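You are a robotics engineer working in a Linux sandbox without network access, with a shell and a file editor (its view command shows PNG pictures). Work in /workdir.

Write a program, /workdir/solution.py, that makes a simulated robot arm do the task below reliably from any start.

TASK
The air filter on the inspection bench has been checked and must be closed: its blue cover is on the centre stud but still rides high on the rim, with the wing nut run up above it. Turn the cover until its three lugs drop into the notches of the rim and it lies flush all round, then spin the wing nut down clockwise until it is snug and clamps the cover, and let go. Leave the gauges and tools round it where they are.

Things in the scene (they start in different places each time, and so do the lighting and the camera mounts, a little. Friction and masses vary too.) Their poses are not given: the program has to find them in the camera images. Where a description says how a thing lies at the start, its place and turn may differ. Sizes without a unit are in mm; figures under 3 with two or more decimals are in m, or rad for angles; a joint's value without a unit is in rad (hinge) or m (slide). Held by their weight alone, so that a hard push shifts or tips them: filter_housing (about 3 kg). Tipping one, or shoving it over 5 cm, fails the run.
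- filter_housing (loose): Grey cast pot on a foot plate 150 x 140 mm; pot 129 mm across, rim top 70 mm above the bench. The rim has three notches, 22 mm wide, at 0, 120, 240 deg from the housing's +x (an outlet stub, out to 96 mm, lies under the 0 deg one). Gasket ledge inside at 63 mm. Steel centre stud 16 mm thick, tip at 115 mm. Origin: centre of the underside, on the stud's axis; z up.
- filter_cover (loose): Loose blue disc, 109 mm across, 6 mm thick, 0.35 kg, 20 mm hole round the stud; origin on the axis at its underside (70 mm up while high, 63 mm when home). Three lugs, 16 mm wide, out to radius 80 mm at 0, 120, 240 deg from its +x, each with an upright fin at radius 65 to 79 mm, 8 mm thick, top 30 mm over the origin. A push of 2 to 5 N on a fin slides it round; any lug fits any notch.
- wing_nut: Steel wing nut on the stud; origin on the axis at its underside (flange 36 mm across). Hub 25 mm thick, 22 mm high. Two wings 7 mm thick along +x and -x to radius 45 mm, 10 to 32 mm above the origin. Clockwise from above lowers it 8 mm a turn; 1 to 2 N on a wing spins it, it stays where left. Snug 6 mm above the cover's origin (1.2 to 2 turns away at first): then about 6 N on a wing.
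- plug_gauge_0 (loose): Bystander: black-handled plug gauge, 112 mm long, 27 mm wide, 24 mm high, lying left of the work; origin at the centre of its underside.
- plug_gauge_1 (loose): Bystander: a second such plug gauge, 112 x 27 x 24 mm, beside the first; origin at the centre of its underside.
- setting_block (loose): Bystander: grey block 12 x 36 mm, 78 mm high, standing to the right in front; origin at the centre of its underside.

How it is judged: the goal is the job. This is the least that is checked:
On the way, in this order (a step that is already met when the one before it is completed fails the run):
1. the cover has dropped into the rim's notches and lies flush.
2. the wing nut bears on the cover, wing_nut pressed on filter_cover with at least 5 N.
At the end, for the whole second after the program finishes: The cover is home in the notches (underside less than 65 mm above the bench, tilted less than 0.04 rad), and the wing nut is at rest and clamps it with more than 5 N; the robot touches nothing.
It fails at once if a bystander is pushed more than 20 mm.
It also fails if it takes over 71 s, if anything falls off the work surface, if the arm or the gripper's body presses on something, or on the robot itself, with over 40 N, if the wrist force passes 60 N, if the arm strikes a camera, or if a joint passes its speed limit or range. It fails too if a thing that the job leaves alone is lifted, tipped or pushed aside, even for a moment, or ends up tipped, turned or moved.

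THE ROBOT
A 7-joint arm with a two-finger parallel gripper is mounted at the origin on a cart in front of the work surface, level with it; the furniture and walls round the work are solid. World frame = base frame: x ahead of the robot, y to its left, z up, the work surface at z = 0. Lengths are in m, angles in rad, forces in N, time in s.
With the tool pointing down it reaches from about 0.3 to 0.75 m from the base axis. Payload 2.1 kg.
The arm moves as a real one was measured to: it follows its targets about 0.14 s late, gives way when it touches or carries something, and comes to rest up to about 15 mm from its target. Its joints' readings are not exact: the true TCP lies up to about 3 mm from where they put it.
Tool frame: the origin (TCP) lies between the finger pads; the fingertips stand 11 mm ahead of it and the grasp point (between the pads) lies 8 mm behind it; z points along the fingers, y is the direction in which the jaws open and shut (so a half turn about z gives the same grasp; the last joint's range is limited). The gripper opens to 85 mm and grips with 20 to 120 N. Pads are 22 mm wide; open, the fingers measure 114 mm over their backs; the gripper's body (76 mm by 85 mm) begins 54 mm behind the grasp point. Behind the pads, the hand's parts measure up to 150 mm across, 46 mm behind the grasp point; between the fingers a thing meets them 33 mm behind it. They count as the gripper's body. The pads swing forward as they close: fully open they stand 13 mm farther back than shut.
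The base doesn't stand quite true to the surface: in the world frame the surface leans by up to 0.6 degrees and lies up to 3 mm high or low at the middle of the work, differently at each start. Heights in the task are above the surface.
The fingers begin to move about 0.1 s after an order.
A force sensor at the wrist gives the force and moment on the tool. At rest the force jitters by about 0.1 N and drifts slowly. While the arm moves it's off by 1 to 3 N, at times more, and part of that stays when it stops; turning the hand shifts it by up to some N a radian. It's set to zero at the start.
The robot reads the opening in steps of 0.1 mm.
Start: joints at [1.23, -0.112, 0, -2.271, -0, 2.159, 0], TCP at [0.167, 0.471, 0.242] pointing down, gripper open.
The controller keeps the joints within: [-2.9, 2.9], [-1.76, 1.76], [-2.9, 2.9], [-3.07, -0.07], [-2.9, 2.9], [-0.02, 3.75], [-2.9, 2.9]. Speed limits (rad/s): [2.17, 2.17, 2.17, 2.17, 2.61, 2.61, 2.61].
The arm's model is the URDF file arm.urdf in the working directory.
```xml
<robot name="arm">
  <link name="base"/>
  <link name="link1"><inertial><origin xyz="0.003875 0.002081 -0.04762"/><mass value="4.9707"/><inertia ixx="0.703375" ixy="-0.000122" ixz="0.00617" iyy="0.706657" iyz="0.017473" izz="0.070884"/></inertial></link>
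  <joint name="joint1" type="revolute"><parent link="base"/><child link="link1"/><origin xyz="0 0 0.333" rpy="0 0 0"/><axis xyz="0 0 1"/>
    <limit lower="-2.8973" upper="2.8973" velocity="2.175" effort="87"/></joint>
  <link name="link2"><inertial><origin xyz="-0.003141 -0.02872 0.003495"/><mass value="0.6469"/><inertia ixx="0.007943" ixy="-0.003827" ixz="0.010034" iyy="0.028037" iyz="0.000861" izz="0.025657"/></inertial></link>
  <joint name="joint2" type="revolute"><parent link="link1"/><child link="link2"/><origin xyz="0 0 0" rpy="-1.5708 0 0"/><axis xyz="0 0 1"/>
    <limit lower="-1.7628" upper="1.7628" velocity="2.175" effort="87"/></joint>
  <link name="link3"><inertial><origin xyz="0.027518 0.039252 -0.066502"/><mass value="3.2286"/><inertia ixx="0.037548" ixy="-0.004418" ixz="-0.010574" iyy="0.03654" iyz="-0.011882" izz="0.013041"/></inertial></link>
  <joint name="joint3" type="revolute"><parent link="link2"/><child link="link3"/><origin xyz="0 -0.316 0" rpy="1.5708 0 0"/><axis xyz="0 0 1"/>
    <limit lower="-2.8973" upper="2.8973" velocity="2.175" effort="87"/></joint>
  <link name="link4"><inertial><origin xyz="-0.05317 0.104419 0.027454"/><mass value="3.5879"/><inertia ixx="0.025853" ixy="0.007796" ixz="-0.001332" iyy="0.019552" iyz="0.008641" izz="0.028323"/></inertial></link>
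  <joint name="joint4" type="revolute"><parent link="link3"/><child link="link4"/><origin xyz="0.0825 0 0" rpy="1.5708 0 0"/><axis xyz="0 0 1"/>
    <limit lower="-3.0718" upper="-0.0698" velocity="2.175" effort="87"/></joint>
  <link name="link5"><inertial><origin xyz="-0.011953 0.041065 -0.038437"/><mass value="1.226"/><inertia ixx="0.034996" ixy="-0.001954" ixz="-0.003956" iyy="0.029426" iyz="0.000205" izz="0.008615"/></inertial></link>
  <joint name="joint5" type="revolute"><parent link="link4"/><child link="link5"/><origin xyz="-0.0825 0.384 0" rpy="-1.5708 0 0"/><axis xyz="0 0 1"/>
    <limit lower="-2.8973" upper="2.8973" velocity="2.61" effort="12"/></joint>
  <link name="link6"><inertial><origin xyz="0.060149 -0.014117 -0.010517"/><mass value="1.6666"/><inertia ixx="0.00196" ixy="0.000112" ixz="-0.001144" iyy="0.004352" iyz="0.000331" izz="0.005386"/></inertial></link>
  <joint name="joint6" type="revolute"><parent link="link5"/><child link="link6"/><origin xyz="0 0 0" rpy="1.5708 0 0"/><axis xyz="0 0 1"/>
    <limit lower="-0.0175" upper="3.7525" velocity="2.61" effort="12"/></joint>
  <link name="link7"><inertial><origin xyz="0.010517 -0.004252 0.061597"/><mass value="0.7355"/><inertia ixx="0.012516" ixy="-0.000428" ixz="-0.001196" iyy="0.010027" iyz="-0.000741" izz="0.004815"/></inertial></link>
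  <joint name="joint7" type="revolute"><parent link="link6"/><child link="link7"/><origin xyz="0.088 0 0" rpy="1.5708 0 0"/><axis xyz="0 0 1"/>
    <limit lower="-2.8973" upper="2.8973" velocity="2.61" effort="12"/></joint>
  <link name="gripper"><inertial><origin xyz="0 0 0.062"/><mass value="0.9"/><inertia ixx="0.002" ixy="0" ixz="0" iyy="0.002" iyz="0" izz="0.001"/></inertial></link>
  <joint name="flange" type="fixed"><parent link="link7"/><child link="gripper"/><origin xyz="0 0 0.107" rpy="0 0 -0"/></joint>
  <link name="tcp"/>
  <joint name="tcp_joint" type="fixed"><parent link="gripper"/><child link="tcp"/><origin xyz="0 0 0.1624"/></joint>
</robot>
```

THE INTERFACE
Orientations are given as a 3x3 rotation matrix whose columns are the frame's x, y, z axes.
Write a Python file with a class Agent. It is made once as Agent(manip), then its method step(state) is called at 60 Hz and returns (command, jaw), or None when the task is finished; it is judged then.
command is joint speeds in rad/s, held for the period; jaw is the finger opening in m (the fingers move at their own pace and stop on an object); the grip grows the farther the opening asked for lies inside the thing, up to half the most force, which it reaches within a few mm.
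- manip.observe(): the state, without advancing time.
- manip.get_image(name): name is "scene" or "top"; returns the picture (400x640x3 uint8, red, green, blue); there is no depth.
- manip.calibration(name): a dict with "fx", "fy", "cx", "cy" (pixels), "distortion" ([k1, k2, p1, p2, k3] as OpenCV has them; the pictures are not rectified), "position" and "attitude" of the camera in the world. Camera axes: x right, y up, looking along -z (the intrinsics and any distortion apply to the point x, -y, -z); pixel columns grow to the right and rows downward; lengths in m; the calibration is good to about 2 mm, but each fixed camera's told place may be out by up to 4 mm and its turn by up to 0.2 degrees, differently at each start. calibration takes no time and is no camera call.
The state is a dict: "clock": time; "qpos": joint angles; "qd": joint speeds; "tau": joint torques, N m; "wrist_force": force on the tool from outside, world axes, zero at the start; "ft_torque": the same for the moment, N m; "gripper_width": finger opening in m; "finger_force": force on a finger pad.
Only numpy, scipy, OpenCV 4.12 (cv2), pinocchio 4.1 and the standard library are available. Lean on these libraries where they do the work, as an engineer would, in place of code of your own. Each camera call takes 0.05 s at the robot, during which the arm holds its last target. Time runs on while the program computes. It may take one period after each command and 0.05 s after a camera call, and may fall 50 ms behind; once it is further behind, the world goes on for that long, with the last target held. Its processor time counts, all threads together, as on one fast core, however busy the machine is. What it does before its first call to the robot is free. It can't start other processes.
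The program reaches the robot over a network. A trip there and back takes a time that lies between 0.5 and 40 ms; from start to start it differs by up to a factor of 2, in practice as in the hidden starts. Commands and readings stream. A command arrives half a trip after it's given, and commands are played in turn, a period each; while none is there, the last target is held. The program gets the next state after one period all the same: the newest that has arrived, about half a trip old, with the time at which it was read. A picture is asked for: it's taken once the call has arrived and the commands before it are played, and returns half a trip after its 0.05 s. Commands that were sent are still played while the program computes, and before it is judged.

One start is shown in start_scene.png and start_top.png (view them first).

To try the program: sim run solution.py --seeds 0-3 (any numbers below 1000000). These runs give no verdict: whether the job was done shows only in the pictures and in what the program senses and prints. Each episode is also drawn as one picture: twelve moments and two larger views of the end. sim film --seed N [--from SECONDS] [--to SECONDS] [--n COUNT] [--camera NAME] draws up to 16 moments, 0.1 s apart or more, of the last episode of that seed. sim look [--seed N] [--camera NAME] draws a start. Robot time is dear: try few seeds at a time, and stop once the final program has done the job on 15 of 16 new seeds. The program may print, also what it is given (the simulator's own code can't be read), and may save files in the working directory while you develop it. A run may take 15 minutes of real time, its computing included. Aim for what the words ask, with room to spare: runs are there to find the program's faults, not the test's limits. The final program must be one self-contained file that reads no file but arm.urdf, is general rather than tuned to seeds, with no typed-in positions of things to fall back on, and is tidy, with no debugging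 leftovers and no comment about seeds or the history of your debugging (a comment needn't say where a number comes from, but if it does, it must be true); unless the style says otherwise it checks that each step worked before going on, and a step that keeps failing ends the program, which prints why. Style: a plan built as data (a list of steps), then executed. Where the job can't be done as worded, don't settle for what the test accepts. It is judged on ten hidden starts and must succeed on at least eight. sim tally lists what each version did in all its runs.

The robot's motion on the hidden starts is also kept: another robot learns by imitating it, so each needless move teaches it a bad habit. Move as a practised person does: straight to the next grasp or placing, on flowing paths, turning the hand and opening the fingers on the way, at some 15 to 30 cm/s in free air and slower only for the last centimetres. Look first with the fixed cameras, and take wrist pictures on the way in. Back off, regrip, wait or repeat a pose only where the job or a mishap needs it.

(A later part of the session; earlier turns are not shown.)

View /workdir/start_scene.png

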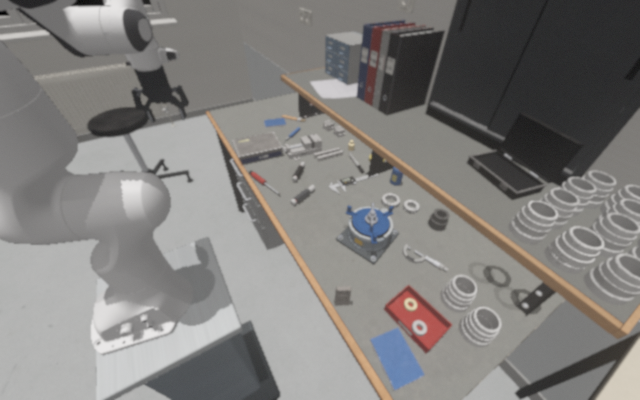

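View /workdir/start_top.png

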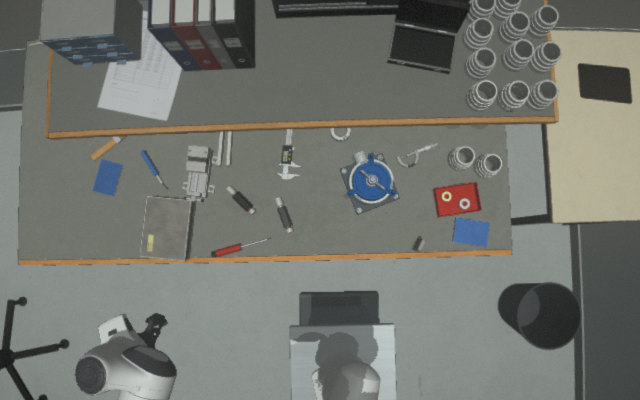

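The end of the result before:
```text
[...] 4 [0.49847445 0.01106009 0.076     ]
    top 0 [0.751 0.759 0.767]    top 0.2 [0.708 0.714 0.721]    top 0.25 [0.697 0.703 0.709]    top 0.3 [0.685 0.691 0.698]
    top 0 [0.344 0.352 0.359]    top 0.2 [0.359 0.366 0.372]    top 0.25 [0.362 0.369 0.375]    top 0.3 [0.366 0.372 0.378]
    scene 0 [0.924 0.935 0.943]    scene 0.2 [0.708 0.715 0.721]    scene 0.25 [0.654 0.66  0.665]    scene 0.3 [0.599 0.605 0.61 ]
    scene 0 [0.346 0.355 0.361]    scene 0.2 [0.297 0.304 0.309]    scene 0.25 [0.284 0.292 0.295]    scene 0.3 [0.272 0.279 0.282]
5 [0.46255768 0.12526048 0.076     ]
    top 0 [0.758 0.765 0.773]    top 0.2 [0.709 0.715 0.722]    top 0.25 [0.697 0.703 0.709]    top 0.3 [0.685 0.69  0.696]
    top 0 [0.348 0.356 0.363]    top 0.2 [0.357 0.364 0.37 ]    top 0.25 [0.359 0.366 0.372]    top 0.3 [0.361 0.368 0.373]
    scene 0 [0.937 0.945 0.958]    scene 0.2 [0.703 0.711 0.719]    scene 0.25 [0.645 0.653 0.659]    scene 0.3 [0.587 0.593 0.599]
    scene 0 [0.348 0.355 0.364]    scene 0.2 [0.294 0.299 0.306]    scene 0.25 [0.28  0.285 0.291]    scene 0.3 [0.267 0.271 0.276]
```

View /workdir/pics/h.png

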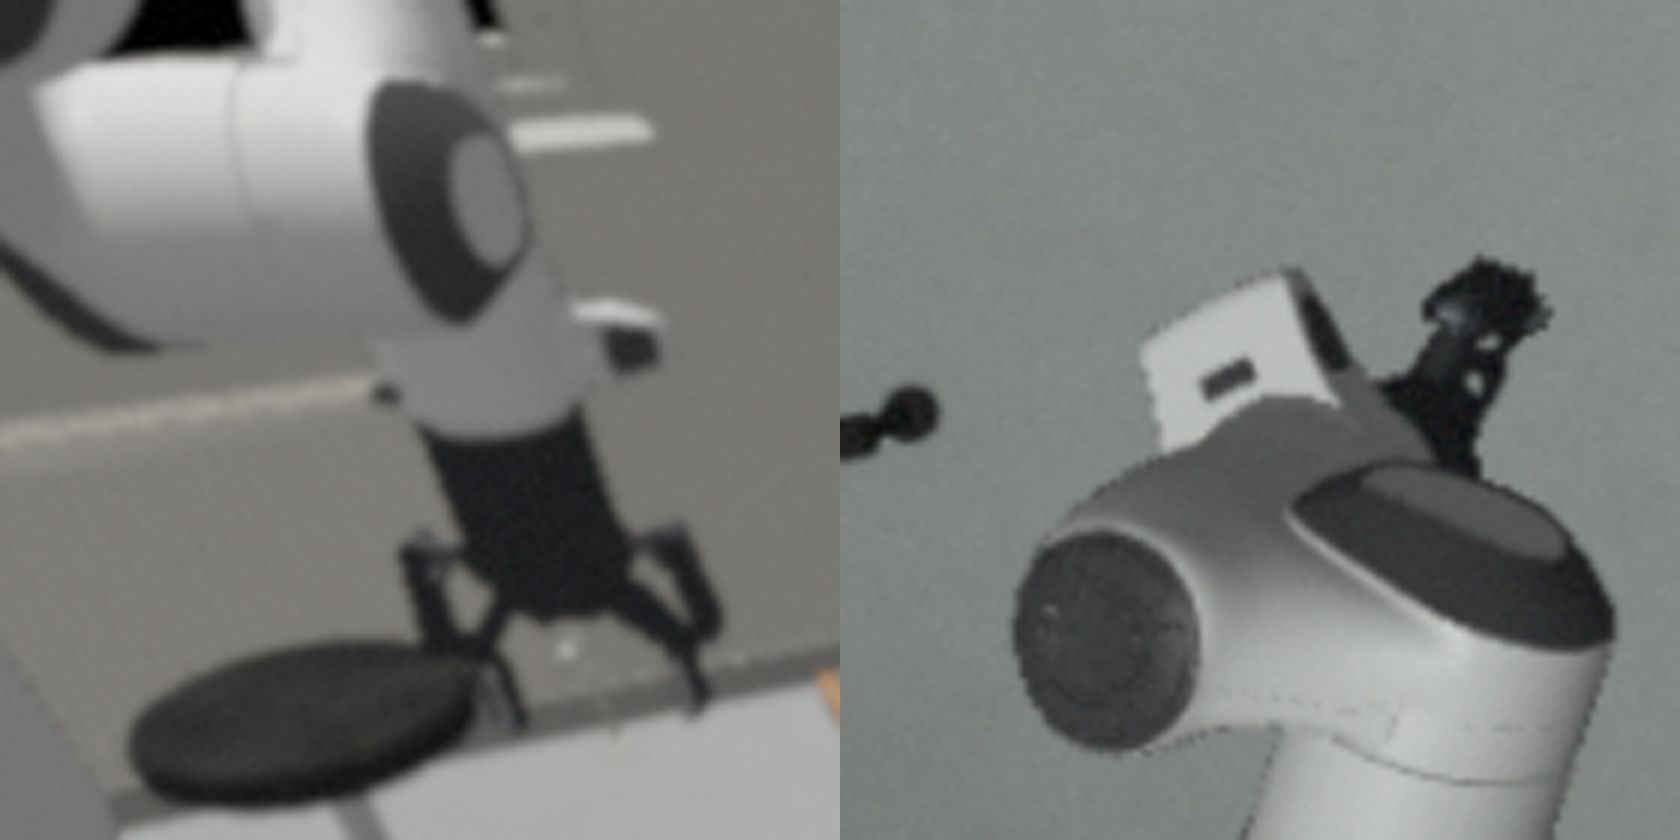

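```bash
cd /workdir; cat > vis.py <<'E'
import cv2
import numpy as np
from scipy.optimize import least_squares

# ---- The parts (m, rad) ----
COVER_HIGH, COVER_HOME = 0.070, 0.063       # cover's underside above the bench
COVER_RADIUS, COVER_THICK = 0.0545, 0.006
FIN_INNER, FIN_OUTER, FIN_THICK, FIN_TOP = 0.065, 0.079, 0.008, 0.030
LUG_PITCH = 2 * np.pi / 3
NUT_START, NUT_SNUG = 0.082, 0.069          # nut's underside: middle of its starting range, and snug
WING_RADIUS, WING_THICK = 0.045, 0.007


def wrap(angle, period=2 * np.pi):
    return (angle + period / 2) % period - period / 2


def rot_z(angle):
    c, s = np.cos(angle), np.sin(angle)
    return np.array([[c, -s, 0], [s, c, 0], [0, 0, 1]])


def box(xs, ys, zs):
    return np.array([(x, y, z) for x in xs for y in ys for z in zs])


def ring(radius, z, count=32):
    a = np.linspace(0, 2 * np.pi, count, endpoint=False)
    return np.column_stack([radius * np.cos(a), radius * np.sin(a), np.full(count, z)])


def cylinder(radius, bottom, top, count=32):
    return np.vstack([ring(radius, bottom, count), ring(radius, top, count)])


def grid(xs, ys, z):
    return box(xs, ys, [z])


COVER_SHAPES = [cylinder(COVER_RADIUS, 0, COVER_THICK)] + [
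    part @ rot_z(k * LUG_PITCH).T for k in range(3) for part in (
        box((0.050, 0.080), (-0.008, 0.008), (0, COVER_THICK)),
        box((FIN_INNER, FIN_OUTER), (-FIN_THICK / 2, FIN_THICK / 2), (COVER_THICK, FIN_TOP)))]
NUT_SHAPES = [cylinder(0.018, 0, 0.004, 16), cylinder(0.0125, 0, 0.022, 16), cylinder(0.008, 0, 0.033, 12),
              box((-WING_RADIUS, WING_RADIUS), (-WING_THICK / 2, WING_THICK / 2), (0.014, 0.028))]


class View:
    """One picture with its camera's geometry."""

    def __init__(self, image, cal):
        rgb = image.astype(np.float32)
        self.grey = rgb.mean(axis=2)
        self.blue = rgb[..., 2] - rgb[..., 0]
        self.cal = cal
        self.position = np.asarray(cal["position"], float)
        self.rotation = np.diag([1.0, -1, -1]) @ np.asarray(cal["attitude"]).T
        self.matrix = np.array([[cal["fx"], 0, cal["cx"]], [0, cal["fy"], cal["cy"]], [0, 0, 1]])

    def project(self, points):
        local = (np.reshape(points, (-1, 3)) - self.position) @ self.rotation.T
        pixels = cv2.projectPoints(local, np.zeros(3), np.zeros(3), self.matrix, np.asarray(self.cal["distortion"]))[0]
        return pixels.reshape(np.shape(points)[:-1] + (2,))

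    def unproject(self, pixel, z):
        x, y = cv2.undistortPoints(np.array([[pixel]], float), self.matrix, np.asarray(self.cal["distortion"]))[0, 0]
        ray = self.rotation.T @ (x, y, 1)
        return self.position + ray * (z - self.position[2]) / ray[2]

    def sample(self, channel, points):
        pixels = self.project(points).astype(np.float32)
        return cv2.remap(channel, pixels, None, cv2.INTER_LINEAR, borderMode=cv2.BORDER_REPLICATE)

    def sweep(self, channel, centre, points, angles):
        """Mean of a channel over a pattern of points, for each turn of the pattern about the centre."""
        return self.sample(channel, np.array([points @ rot_z(a).T for a in angles]) + centre).mean(axis=1)


def find_cover(view):
    """Rough place of the filter's axis on the bench: a blue ring with nothing blue within or round it."""
    z = COVER_HIGH + COVER_THICK
    scale = view.cal["fx"] / (view.position[2] - z)
    half = int(0.075 * scale) + 1
    radius = np.hypot(*np.mgrid[-half:half + 1, -half:half + 1]) / scale
    zones = (((radius > 0.022) & (radius < 0.051), 1.0), (radius < 0.015, -0.6),
             ((radius > 0.059) & (radius < 0.072), -1.0))
    kernel = sum(weight * zone / zone.sum() for zone, weight in zones).astype(np.float32)
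    score = cv2.filter2D(np.clip((view.blue - 15) / 40, 0, 1), -1, kernel)
    _, best, _, pixel = cv2.minMaxLoc(score)
    return view.unproject(pixel, z) * (1, 1, 0), best


def fit_outline(view, guess, cover_z, nut_z):
    """Fit (x, y, cover angle, nut angle) so that the drawn blue outline matches the picture; also the match, 0..1."""
    half, fine = 38, 4
    corner = np.round(view.project(np.array([guess[0], guess[1], cover_z]))).astype(int) - half
    seen = cv2.getRectSubPix(view.blue, (2 * half + 1,) * 2, tuple(map(float, corner + half)))
    background = np.median(seen)
    level = np.median(view.sample(view.blue, ring(0.036, cover_z + COVER_THICK)[None] + (guess[0], guess[1], 0)))
    seen = np.clip((seen - background) / max(level - background, 20), 0, 1)
    seen = cv2.GaussianBlur(seen, (0, 0), 0.7)

    def residual(p):
        canvas = np.zeros((len(seen) * fine,) * 2, np.uint8)
        for shapes, angle, z, ink in ((COVER_SHAPES, p[2], cover_z, 255), (NUT_SHAPES, p[3], nut_z, 0)):
            pixels = view.project(np.vstack(shapes) @ rot_z(angle).T + (p[0], p[1], z))
            pixels = np.round(((pixels - corner + 0.5) * fine - 0.5) * 16).astype(np.int32)
            for shape in np.split(pixels, np.cumsum([len(s) for s in shapes])[:-1]):
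                cv2.fillConvexPoly(canvas, cv2.convexHull(shape), ink, cv2.LINE_8, 4)
        drawn = cv2.resize(canvas.astype(np.float32) / 255, seen.shape, interpolation=cv2.INTER_AREA)
        return (cv2.GaussianBlur(drawn, (0, 0), 1.0) - seen).ravel().astype(float)

    steps = np.diag([0.001, 0.001, 0.02, 0.04])

    def jacobian(p):
        return np.column_stack([(residual(p + s) - residual(p - s)) / (2 * s.sum()) for s in steps])

    fit = least_squares(residual, guess, jacobian, x_scale=steps.diagonal(), max_nfev=6, ftol=0.01)
    return fit.x, 1 - 2 * fit.cost / max(np.sum(seen ** 2), 1)


def fit_from_above(view, centre, cover_z, nut_z):
    angles = np.radians(np.arange(0, 180, 3))
    lug = grid((0.062, 0.068, 0.074), (-0.004, 0, 0.004), cover_z + 0.010)
    lugs = np.vstack([lug @ rot_z(k * LUG_PITCH).T for k in range(3)])
    wings = grid((-0.040, -0.033, -0.026, 0.026, 0.033, 0.040), (-0.002, 0.002), nut_z + 0.025)
    cover = angles[np.argmax(view.sweep(view.blue, centre, lugs, angles))]
    nut = angles[np.argmin(view.sweep(view.blue, centre, wings, angles))]
    return fit_outline(view, np.array([centre[0], centre[1], cover, nut]), cover_z, nut_z)
E
cat > tv.py <<'E'
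from vis import *
import pickle,time
cv2.setNumThreads(1)
tiles=[]
for k in range(6):
    d=pickle.load(open(f'data/g{k}.pkl','rb'))
    t=time.process_time()
    top=View(d['top'],d['top_cal']);sc=View(d['scene'],d['scene_cal'])
    c,s=find_cover(top)
    p,m=fit_from_above(top,c,COVER_HIGH,NUT_START)
    p2,m2=fit_outline(sc,p,COVER_HIGH,NUT_START)
    print(k,round(s,2),(p[:2]*1e3).round(1),np.degrees(p[2:]).round(1),round(m,3),((p2-p)[:2]*1e3).round(1),np.degrees(p2-p)[2:].round(1),round(m2,3),time.process_time()-t)
    g=np.linspace(.11,-.11,440)
    P=np.stack(np.meshgrid(g,g,indexing='ij')+[np.full((440,440),.012)],-1) if 0 else np.dstack([*np.meshgrid(g,g,indexing='ij'),np.full((440,440),.012)])
    a=np.radians([3,-22,27,-28,-20,-11][k])
    tiles.append(top.sample(top.grey,P@rot_z(a).T+(p[0],p[1],0)))
cv2.imwrite('pics/r.png',np.vstack([np.hstack(tiles[:3]),np.hstack(tiles[3:])]))
E
python3 tv.py
```

View /workdir/pics/r.png

```text
0 0.84 [498.1   9.5] [ 35.9 166.8] 0.983 [-1.3 -0.2] [-0.1  1.1] 0.931 0.07228273299999999
1 0.83 [514.6   6.9] [118.   82.4] 0.978 [-6.3  1. ] [-0.1 -1. ] 0.891 0.06623663200000007
2 0.83 [533.5  94.9] [78.1 57.7] 0.977 [ 3.9 -5.9] [ 0.1 -2.9] 0.92 0.1511534360000002
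3 0.83 [592.2 -10.5] [51.6  5.9] 0.983 [-0.5  3. ] [-0.2  1.2] 0.903 0.15552292700000026
4 0.83 [495.8   9.2] [  8.1 100.8] 0.985 [2.7 1.7] [-0.2 -1. ] 0.928 0.14967120199999995
5 0.82 [461.  123.7] [  8.8 154.2] 0.979 [1.6 0.6] [0.2 0.1] 0.914 0.13872393100000036
[ WARN:0@1.270] global loadsave.cpp:1063 imwrite_ Unsupported depth image for selected encoder is fallbacked to CV_8U.
```

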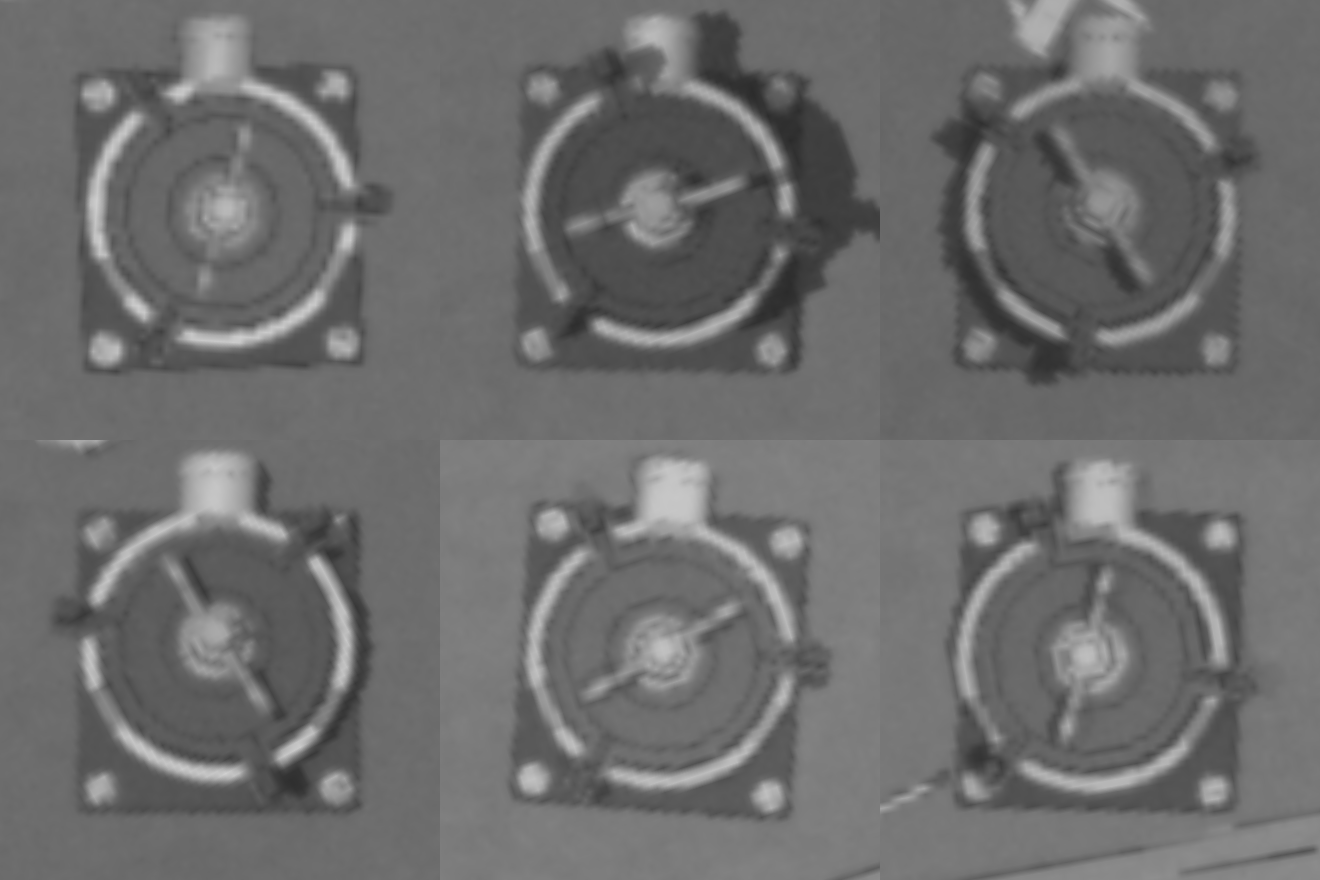

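```bash
cd /workdir; cat > ident.py <<'E'
import numpy as np, pickle, pinocchio as pin
def rz(a):
    c,s=np.cos(a),np.sin(a);return np.array([[c,-s,0],[s,c,0],[0,0,1]])
class Agent:
    def __init__(s,m):
        s.m=m; s.M=pin.buildModelFromUrdf('arm.urdf'); s.D=s.M.createData(); s.f=s.M.getFrameId('tcp'); s.g=None; s.log=[]; s.ims=[]
    def fk(s,q):
        pin.framesForwardKinematics(s.M,s.D,q); return s.D.oMf[s.f].copy()
    def go(s,p,yaw):
        R=rz(yaw)@np.diag([1,-1,-1.]); q=s.q.copy()
        for _ in range(2):
            T=s.fk(q); J=pin.computeFrameJacobian(s.M,s.D,q,s.f,pin.LOCAL_WORLD_ALIGNED); J[:,2]=0
            q=q+np.linalg.pinv(J)@np.r_[p-T.translation,pin.log3(R@T.rotation.T)]
        v=(q-s.q)*60; s.q=q
        s.log.append((s.st,q.copy(),p.copy(),s.fk(s.st['qpos']).homogeneous)); return v,0.0
    def run(s):
        s.q=s.st['qpos'].copy(); p0=s.fk(s.q).translation; c=np.array([.52,.05,.17]); p1=c+[.038,0,0]
        for u in np.linspace(0,1,180):
            w=u**3*(10-15*u+6*u*u); yield s.go(p0+(p1-p0)*w,1.23*(1-w))
        for i in range(40): yield s.go(p1,0)
        a=0;w=0
        for W,T in((1.2,5.5),(2.2,3.5),(3.5,3),(0,1.5)):
            for i in range(int(T*60)):
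                w+=np.clip(W-w,-.15,.15); a-=w/60
                yield s.go(c+.038*np.array([np.cos(a),np.sin(a),0]),0)
        pickle.dump((s.log,s.m.get_image('scene'),s.m.get_image('top'),s.m.calibration('scene'),s.m.calibration('top')),open('/workdir/ident.pkl','wb'))
    def step(s,st):
        s.st=st
        if s.g is None: s.g=s.run()
        return next(s.g,None)
E
sim run ident.py --seeds 0
cat > plot.py <<'E'
import cv2,numpy as np
def plot(fn,t,panels,W=1500,H=230):
    out=[]
    cols=[(0,0,220),(0,160,0),(220,0,0),(0,0,0),(200,0,200),(0,170,200),(200,170,0)]
    for name,Y in panels:
        Y=np.array(Y,float).reshape(len(t),-1); im=np.full((H,W,3),255,np.uint8)
        lo,hi=np.nanmin(Y),np.nanmax(Y); hi+=1e-9
        X=(60+(t-t[0])/(t[-1]-t[0])*(W-70)).astype(int); fy=lambda y:(H-15-(y-lo)/(hi-lo)*(H-30))
        st=10**np.floor(np.log10((hi-lo)/2.5)); st*= 5 if (hi-lo)/st>16 else 2 if (hi-lo)/st>8 else 1
        for g in np.arange(np.ceil(lo/st)*st,hi,st):
            cv2.line(im,(60,int(fy(g))),(W,int(fy(g))),(215,)*3); cv2.putText(im,'%.3g'%round(g,6),(2,int(fy(g))+4),0,.4,(0,0,0))
        for g in np.arange(np.ceil(t[0]),t[-1]):
            x=int(np.interp(g,t,X)); cv2.line(im,(x,0),(x,H),(215,)*3); cv2.putText(im,'%d'%g,(x,H-2),0,.4,(0,0,0))
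        for j in range(Y.shape[1]):
            ok=np.isfinite(Y[:,j])
            cv2.polylines(im,[np.c_[X[ok],fy(Y[ok,j])].astype(np.int32)],False,cols[j],1,cv2.LINE_AA)
        cv2.putText(im,name,(70,14),0,.5,(0,0,0)); out.append(im)
    cv2.imwrite(fn,np.vstack(out))
E
cat > pi.py <<'E'
from plot import *
import pickle
L,*_=pickle.load(open('ident.pkl','rb'))
t=np.array([l[0]['clock'] for l in L]); g=lambda k:np.array([l[0][k] for l in L])
qt=np.array([l[1] for l in L]);pr=np.array([l[2] for l in L]);T=np.array([l[3] for l in L]);p=T[:,:3,3]
prd=np.vstack([pr[:1]]*9+[pr[:-9]]); qd=np.vstack([qt[:1]]*9+[qt[:-9]])
r=np.hypot(*(p-[.52,.05,0]).T[:2]); r[t<3]=.038
plot('pics/p.png',t,[('p-pref delayed mm',(p-prd)*1e3),('r',r*1e3),('q-qt delayed',g('qpos')-qd),('F',g('wrist_force')),('M',g('ft_torque')),('tilt',T[:,:2,2])])
print(g('gripper_width')[::20][:8],g('finger_force')[-1])
E
python3 pi.py
```

View /workdir/pics/p.png

```text
seed 0: ran (18.57 s)
  peaks (forces smoothed over 0.04 s; joint_speed as a share of its limit): {'wrist_N': 1.09, 'joint_speed': 0.37}
seed 0 drawn, picture: /workdir/pics/film_7_0.png
1 run
[0.085396 0.054168 0.002072 0.       0.       0.       0.       0.      ] 0.0
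```

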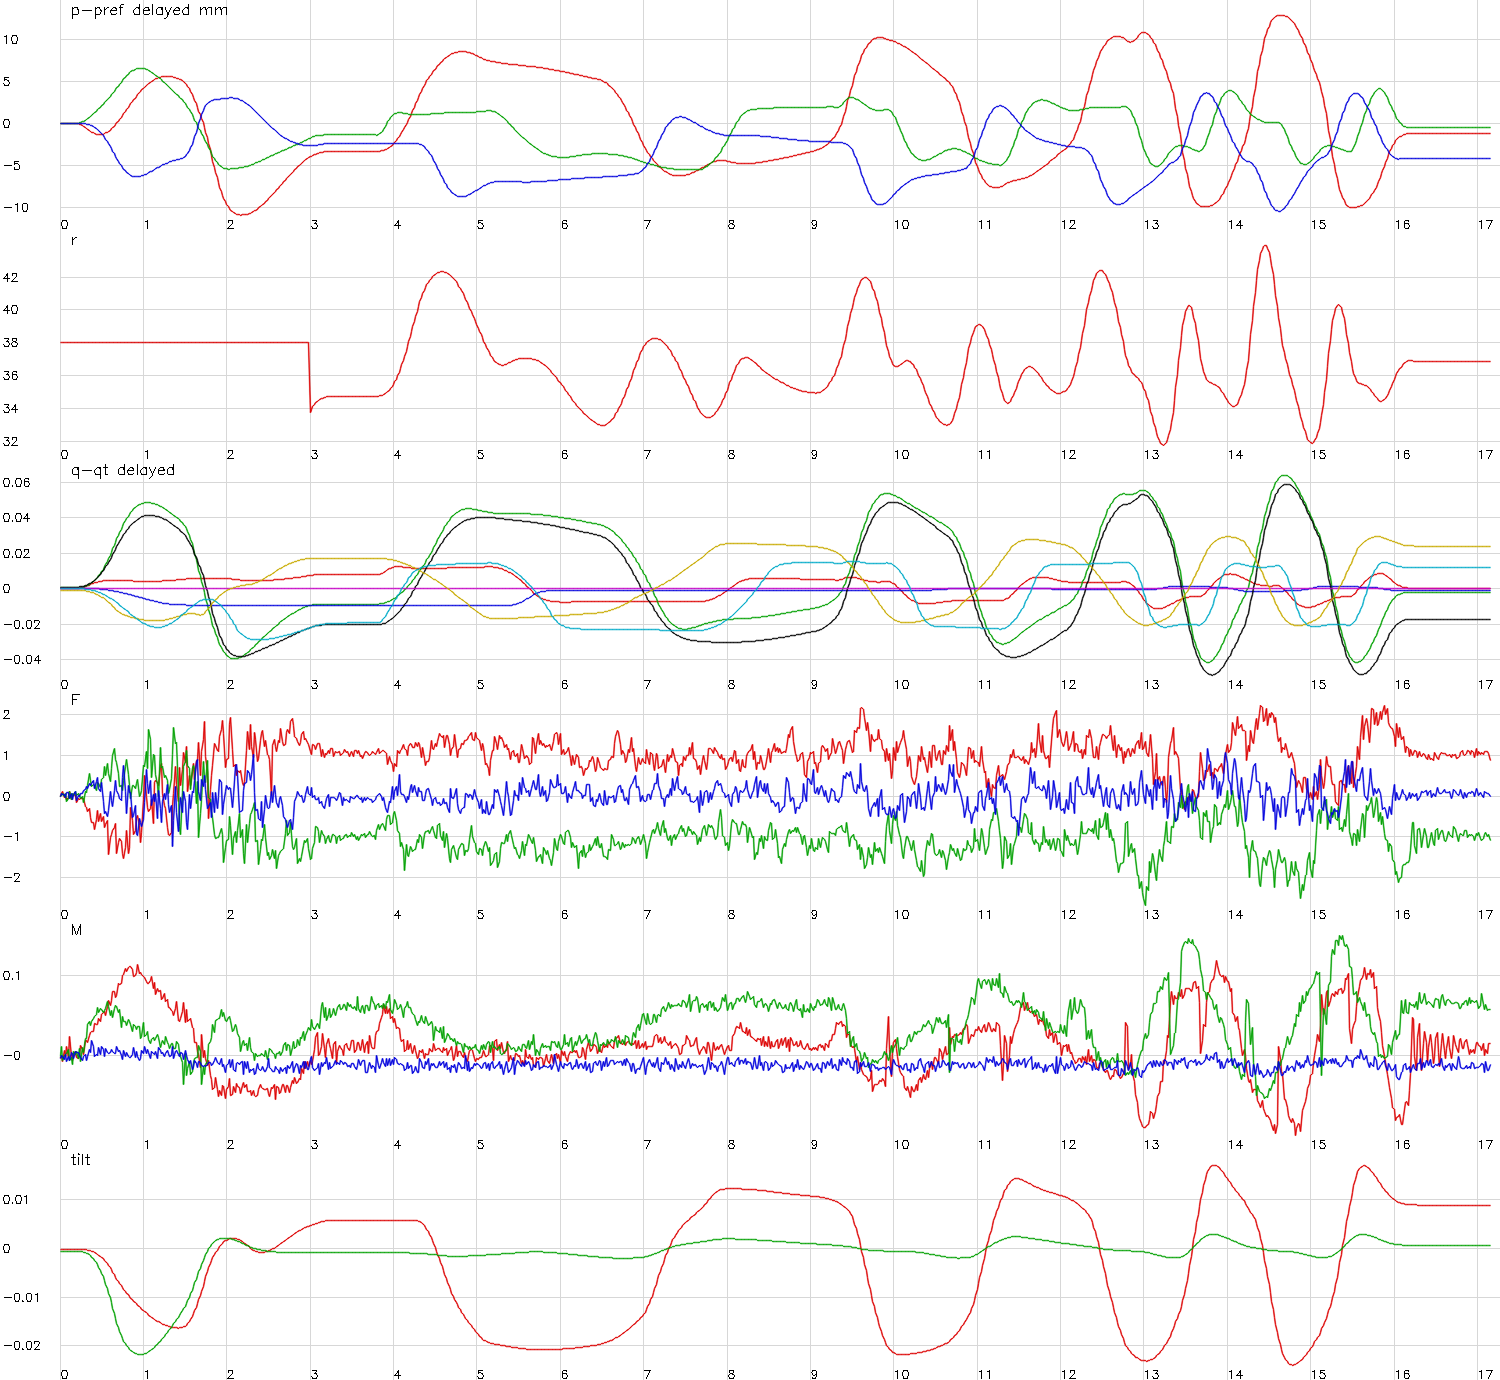

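```bash
cd /workdir; cat > fit.py <<'E'
from plot import *
import pickle, pinocchio as pin
from scipy.signal import savgol_filter as sg
np.set_printoptions(precision=3,suppress=True,linewidth=150)
L,*_=pickle.load(open('ident.pkl','rb'))
t=np.array([l[0]['clock'] for l in L]); g=lambda k:np.array([l[0][k] for l in L])
print(np.unique(np.diff(t).round(4),return_counts=True), t[:6])
qt=np.array([l[1] for l in L]);q=g('qpos');qd=g('qd');tau=g('tau')
M=pin.buildModelFromUrdf('arm.urdf');D=M.createData();f=M.getFrameId('tcp')
qdd=sg(qd,9,2,deriv=1,delta=1/60,axis=0)
G=np.array([pin.rnea(M,D,a,0*a,0*a).copy() for a in q]); I=np.array([pin.rnea(M,D,a,b,c).copy() for a,b,c in zip(q,qd,qdd)])
J=np.array([pin.computeFrameJacobian(M,D,a,M.getFrameId('gripper'),pin.LOCAL_WORLD_ALIGNED).copy() for a in q])
for d in range(0,7):
    e=np.vstack([qt[:1]]*d+[qt[:len(qt)-d]])-q
    A=[];b=[]
    for i in range(len(t)):
        Jl,Jr=J[i,:3],J[i,3:]; mv=(abs(qd[i])>.015)
        a=np.c_[np.diag(e[i]),Jl.T@Jl@e[i],Jr.T@Jr@e[i],-np.diag(qd[i]),-Jl.T@Jl@qd[i],-Jr.T@Jr@qd[i],-np.diag(np.sign(qd[i])),np.eye(7),-np.diag(qdd[i])]
        A.append(a[mv]);b.append((I[i]-G[i])[mv])
    A=np.vstack(A);b=np.concatenate(b)
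    x0=np.r_[40,30,50,25,35,25,10,750,15,4,6,5,5,3,2,1,37,2,np.zeros(21)]
    w=np.r_[1/x0[:18]*1,np.ones(14)*.01,np.ones(7)*1]
    x=np.linalg.lstsq(np.vstack([A,np.diag(w)]),np.r_[b,w*x0],rcond=None)[0]
    print(d,np.std(A@x-b),x[:9],x[9:18],'\n   ',x[18:25],x[25:32],x[32:])
plot('pics/p.png',t,[('tau-G %d'%j,np.c_[(tau-G)[:,j],(tau-I)[:,j],qd[:,j]*4]) for j in (0,1,3,4,5,6)])
E
python3 fit.py
```

View /workdir/pics/p.png

```text
(array([0.017, 0.017]), array([343, 686])) [0.    0.017 0.033 0.05  0.067 0.083]
0 0.07523024890755184 [ 21.565   8.81   46.232   9.769  35.     15.699   8.931 224.451   9.052] [ 3.94   2.174  4.958  3.007  3.     2.092  1.131 25.46   1.629] 
    [ 0.512  0.652  0.278  0.36  -0.     0.303  0.296] [-0.08   0.616 -0.278 -0.326  0.    -0.014 -0.052] [-0.062 -0.176  0.081  0.114  0.     0.103  0.095]
1 0.06518808490441408 [ 27.18   18.913  46.711  12.386  35.     17.582   9.457 270.245  11.338] [ 4.218  4.086  4.963  3.435  3.     2.015  1.084 28.041  1.787] 
    [0.606 0.984 0.315 0.444 0.    0.353 0.335] [-0.101  0.852 -0.315 -0.382 -0.    -0.022 -0.06 ] [-0.018  0.086  0.07   0.104  0.     0.099  0.075]
2 0.05519308611227254 [ 30.937  26.006  47.15   13.981  35.     18.963   9.808 310.741  13.265] [ 3.968  5.294  4.967  3.573  3.     1.882  1.004 29.35   1.801] 
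    [0.676 1.211 0.34  0.493 0.    0.389 0.364] [-0.121  1.041 -0.34  -0.431  0.    -0.029 -0.069] [-0.061  0.204  0.061  0.048  0.     0.099  0.05 ]
3 0.052653682048606695 [ 31.714  26.753  47.353  13.598  35.     19.164   9.919 333.183  14.402] [ 3.147  5.298  4.97   3.265  3.     1.677  0.895 28.546  1.655] 
    [0.694 1.24  0.34  0.478 0.    0.397 0.377] [-0.135  1.109 -0.34  -0.46   0.    -0.034 -0.075] [-0.202  0.137  0.057 -0.051 -0.     0.106  0.024]
4 0.05886110770507349 [ 29.491  22.784  47.237  11.181  35.     18.012   9.78  331.23   14.586] [ 1.991  4.494  4.969  2.586  3.     1.427  0.771 25.515  1.39 ] 
    [0.655 1.114 0.312 0.4   0.    0.376 0.371] [-0.138  1.059 -0.312 -0.462 -0.    -0.037 -0.077] [-0.404 -0.04   0.059 -0.163 -0.     0.12  -0.002]
5 0.06820142823777867 [ 25.243  17.94   46.865   7.459  35.     15.909   9.407 307.049  13.882] [ 0.84   3.549  4.966  1.761  3.     1.185  0.643 20.876  1.068] 
    [0.575 0.937 0.267 0.284 0.    0.333 0.347] [-0.132  0.944 -0.267 -0.438  0.    -0.037 -0.076] [-0.619 -0.233  0.068 -0.255  0.     0.137 -0.023]
6 0.07694009973742126 [ 20.183  14.452  46.357   3.377  35.     13.439   8.821 267.911  12.496] [-0.07   2.793  4.961  1.005  3.     0.992  0.523 15.623  0.745] 
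    [ 0.475  0.772  0.214  0.158 -0.     0.28   0.31 ] [-0.117  0.808 -0.214 -0.395 -0.    -0.034 -0.071] [-0.806 -0.402  0.079 -0.309 -0.     0.149 -0.039]
```

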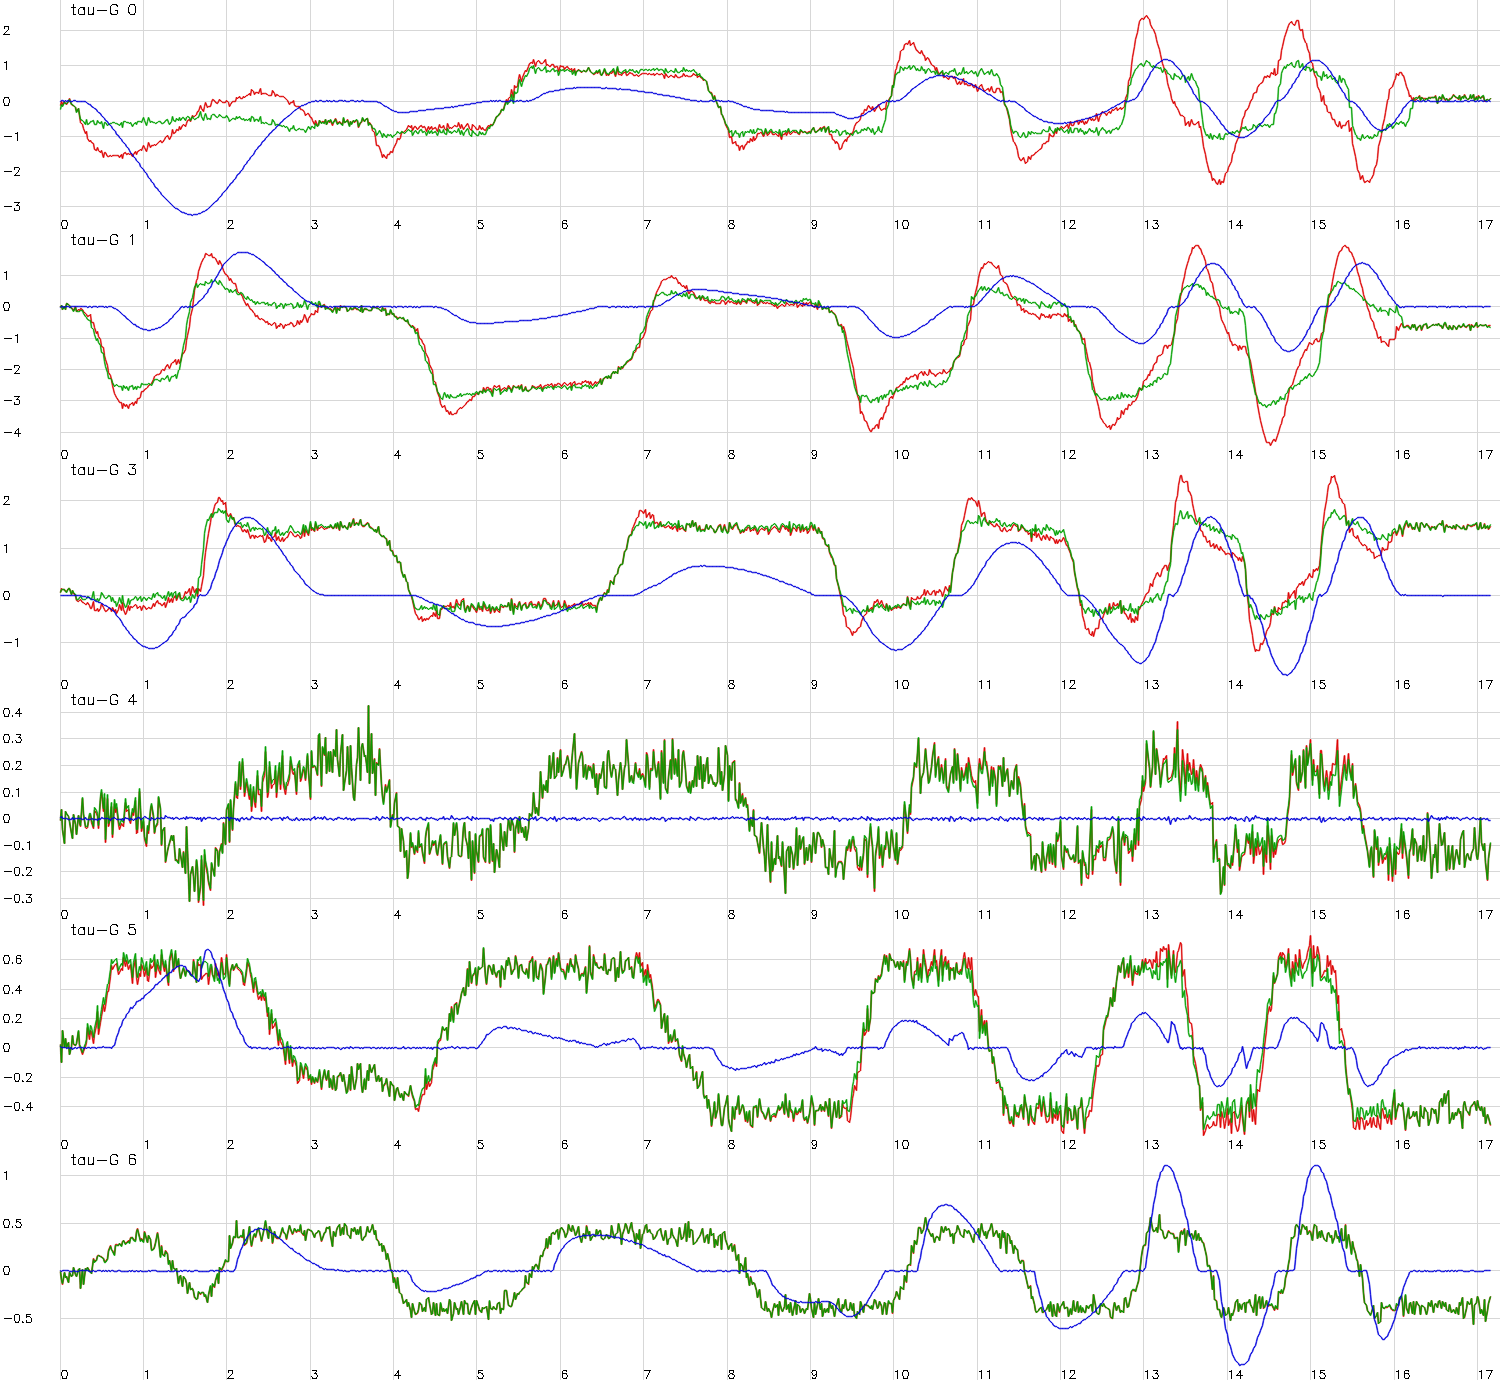

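```bash
cd /workdir; cat > fit2.py <<'E'
exec(open('fit.py').read().split('for d in')[0])
for fr in ('gripper','tcp'):
  J=np.array([pin.computeFrameJacobian(M,D,a,M.getFrameId(fr),pin.LOCAL_WORLD_ALIGNED).copy() for a in q])
  for d in range(1,5):
    e=np.vstack([qt[:1]]*d+[qt[:len(qt)-d]])-q
    A=[];b=[]
    for i in range(len(t)):
        Jl,Jr=J[i,:3],J[i,3:]
        a=np.c_[np.diag(e[i]),Jl.T@Jl@e[i],Jr.T@Jr@e[i],-np.diag(qd[i]),-Jl.T@Jl@qd[i],-Jr.T@Jr@qd[i],np.eye(7)]
        A.append(a);b.append((tau[i]-G[i]))
    A=np.vstack(A);b=np.concatenate(b)
    x0=np.r_[40,30,50,25,35,25,10,750,15,4,6,5,5,3,2,1,37,2,np.zeros(7)]
    w=np.r_[.3/x0[:18],np.ones(7)*.01]
    x=np.linalg.lstsq(np.vstack([A,np.diag(w)]),np.r_[b,w*x0],rcond=None)[0]
    print(fr,d,np.std(A@x-b).round(4),x[:9],x[9:18],x[18:])
for j in range(7):
    r=(tau-I)[:,j]; print(j,[np.median(r[s*qd[:,j]>.02]).round(2) for s in (1,-1)])
E
python3 fit2.py 2>/dev/null
```

```text
(array([0.017, 0.017]), array([343, 686])) [0.    0.017 0.033 0.05  0.067 0.083]
gripper 1 0.1017 [ 37.453  29.696  47.715  22.081  35.044  25.358  12.832 332.348  10.148] [ 5.661  5.519  4.821  5.134  2.714  2.609  1.443 35.543  1.758] [-0.146 -0.048 -0.135  0.213  0.019  0.063 -0.062]
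gripper 2 0.0666 [ 40.59   29.875  48.759  24.366  34.98   24.94   11.21  377.279  13.287] [ 5.447  5.831  5.088  5.506  2.676  2.324  1.161 36.026  1.906] [-0.156  0.061 -0.15   0.152  0.007  0.043 -0.068]
gripper 3 0.0677 [ 41.981  29.556  50.389  25.846  34.916  24.32    8.947 424.228  16.682] [ 4.928  6.033  5.124  5.591  2.655  1.98   0.791 35.268  1.971] [-0.168  0.169 -0.168  0.087 -0.005  0.02  -0.073]
gripper 4 0.1102 [ 41.25   28.885  52.575  26.078  34.858  23.606   6.304 468.765  20.03 ] [ 4.15   6.124  4.747  5.309  2.658  1.6    0.391 32.75   1.92 ] [-0.179  0.266 -0.186  0.025 -0.017 -0.003 -0.075]
tcp 1 0.157 [ 58.299  46.489  39.648  17.927  35.427  39.076  15.798 245.775   4.56 ] [  8.249   7.502 -14.353   4.325   2.456   7.292   1.659  26.647   0.794] [-0.122 -0.105 -0.13   0.313  0.025  0.183 -0.074]
tcp 2 0.1447 [ 63.585  48.852  39.002  20.92   35.323  39.499  15.117 274.65    6.711] [  7.926   7.81  -15.371   4.956   2.45    6.827   1.47   26.715   0.945] [-0.13  -0.013 -0.14   0.274  0.011  0.173 -0.08 ]
tcp 3 0.1524 [ 66.512  50.719  38.609  23.457  35.218  39.767  13.916 305.104   9.063] [  7.153   7.92  -16.509   5.376   2.45    6.252   1.191  26.013   1.045] [-0.138  0.077 -0.151  0.232 -0.003  0.16  -0.083]
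tcp 4 0.1809 [ 66.604  51.985  38.605  25.085  35.12   39.85   12.355 334.017  11.418] [  6.001   7.802 -17.829   5.483   2.458   5.558   0.858  24.146   1.071] [-0.147  0.155 -0.163  0.192 -0.017  0.146 -0.085]
0 [np.float64(0.85), np.float64(-0.81)]
1 [np.float64(0.23), np.float64(-2.61)]
2 [np.float64(0.64), np.float64(nan)]
3 [np.float64(1.45), np.float64(-0.22)]
4 [np.float64(nan), np.float64(nan)]
5 [np.float64(0.54), np.float64(-0.43)]
6 [np.float64(0.39), np.float64(-0.39)]
```

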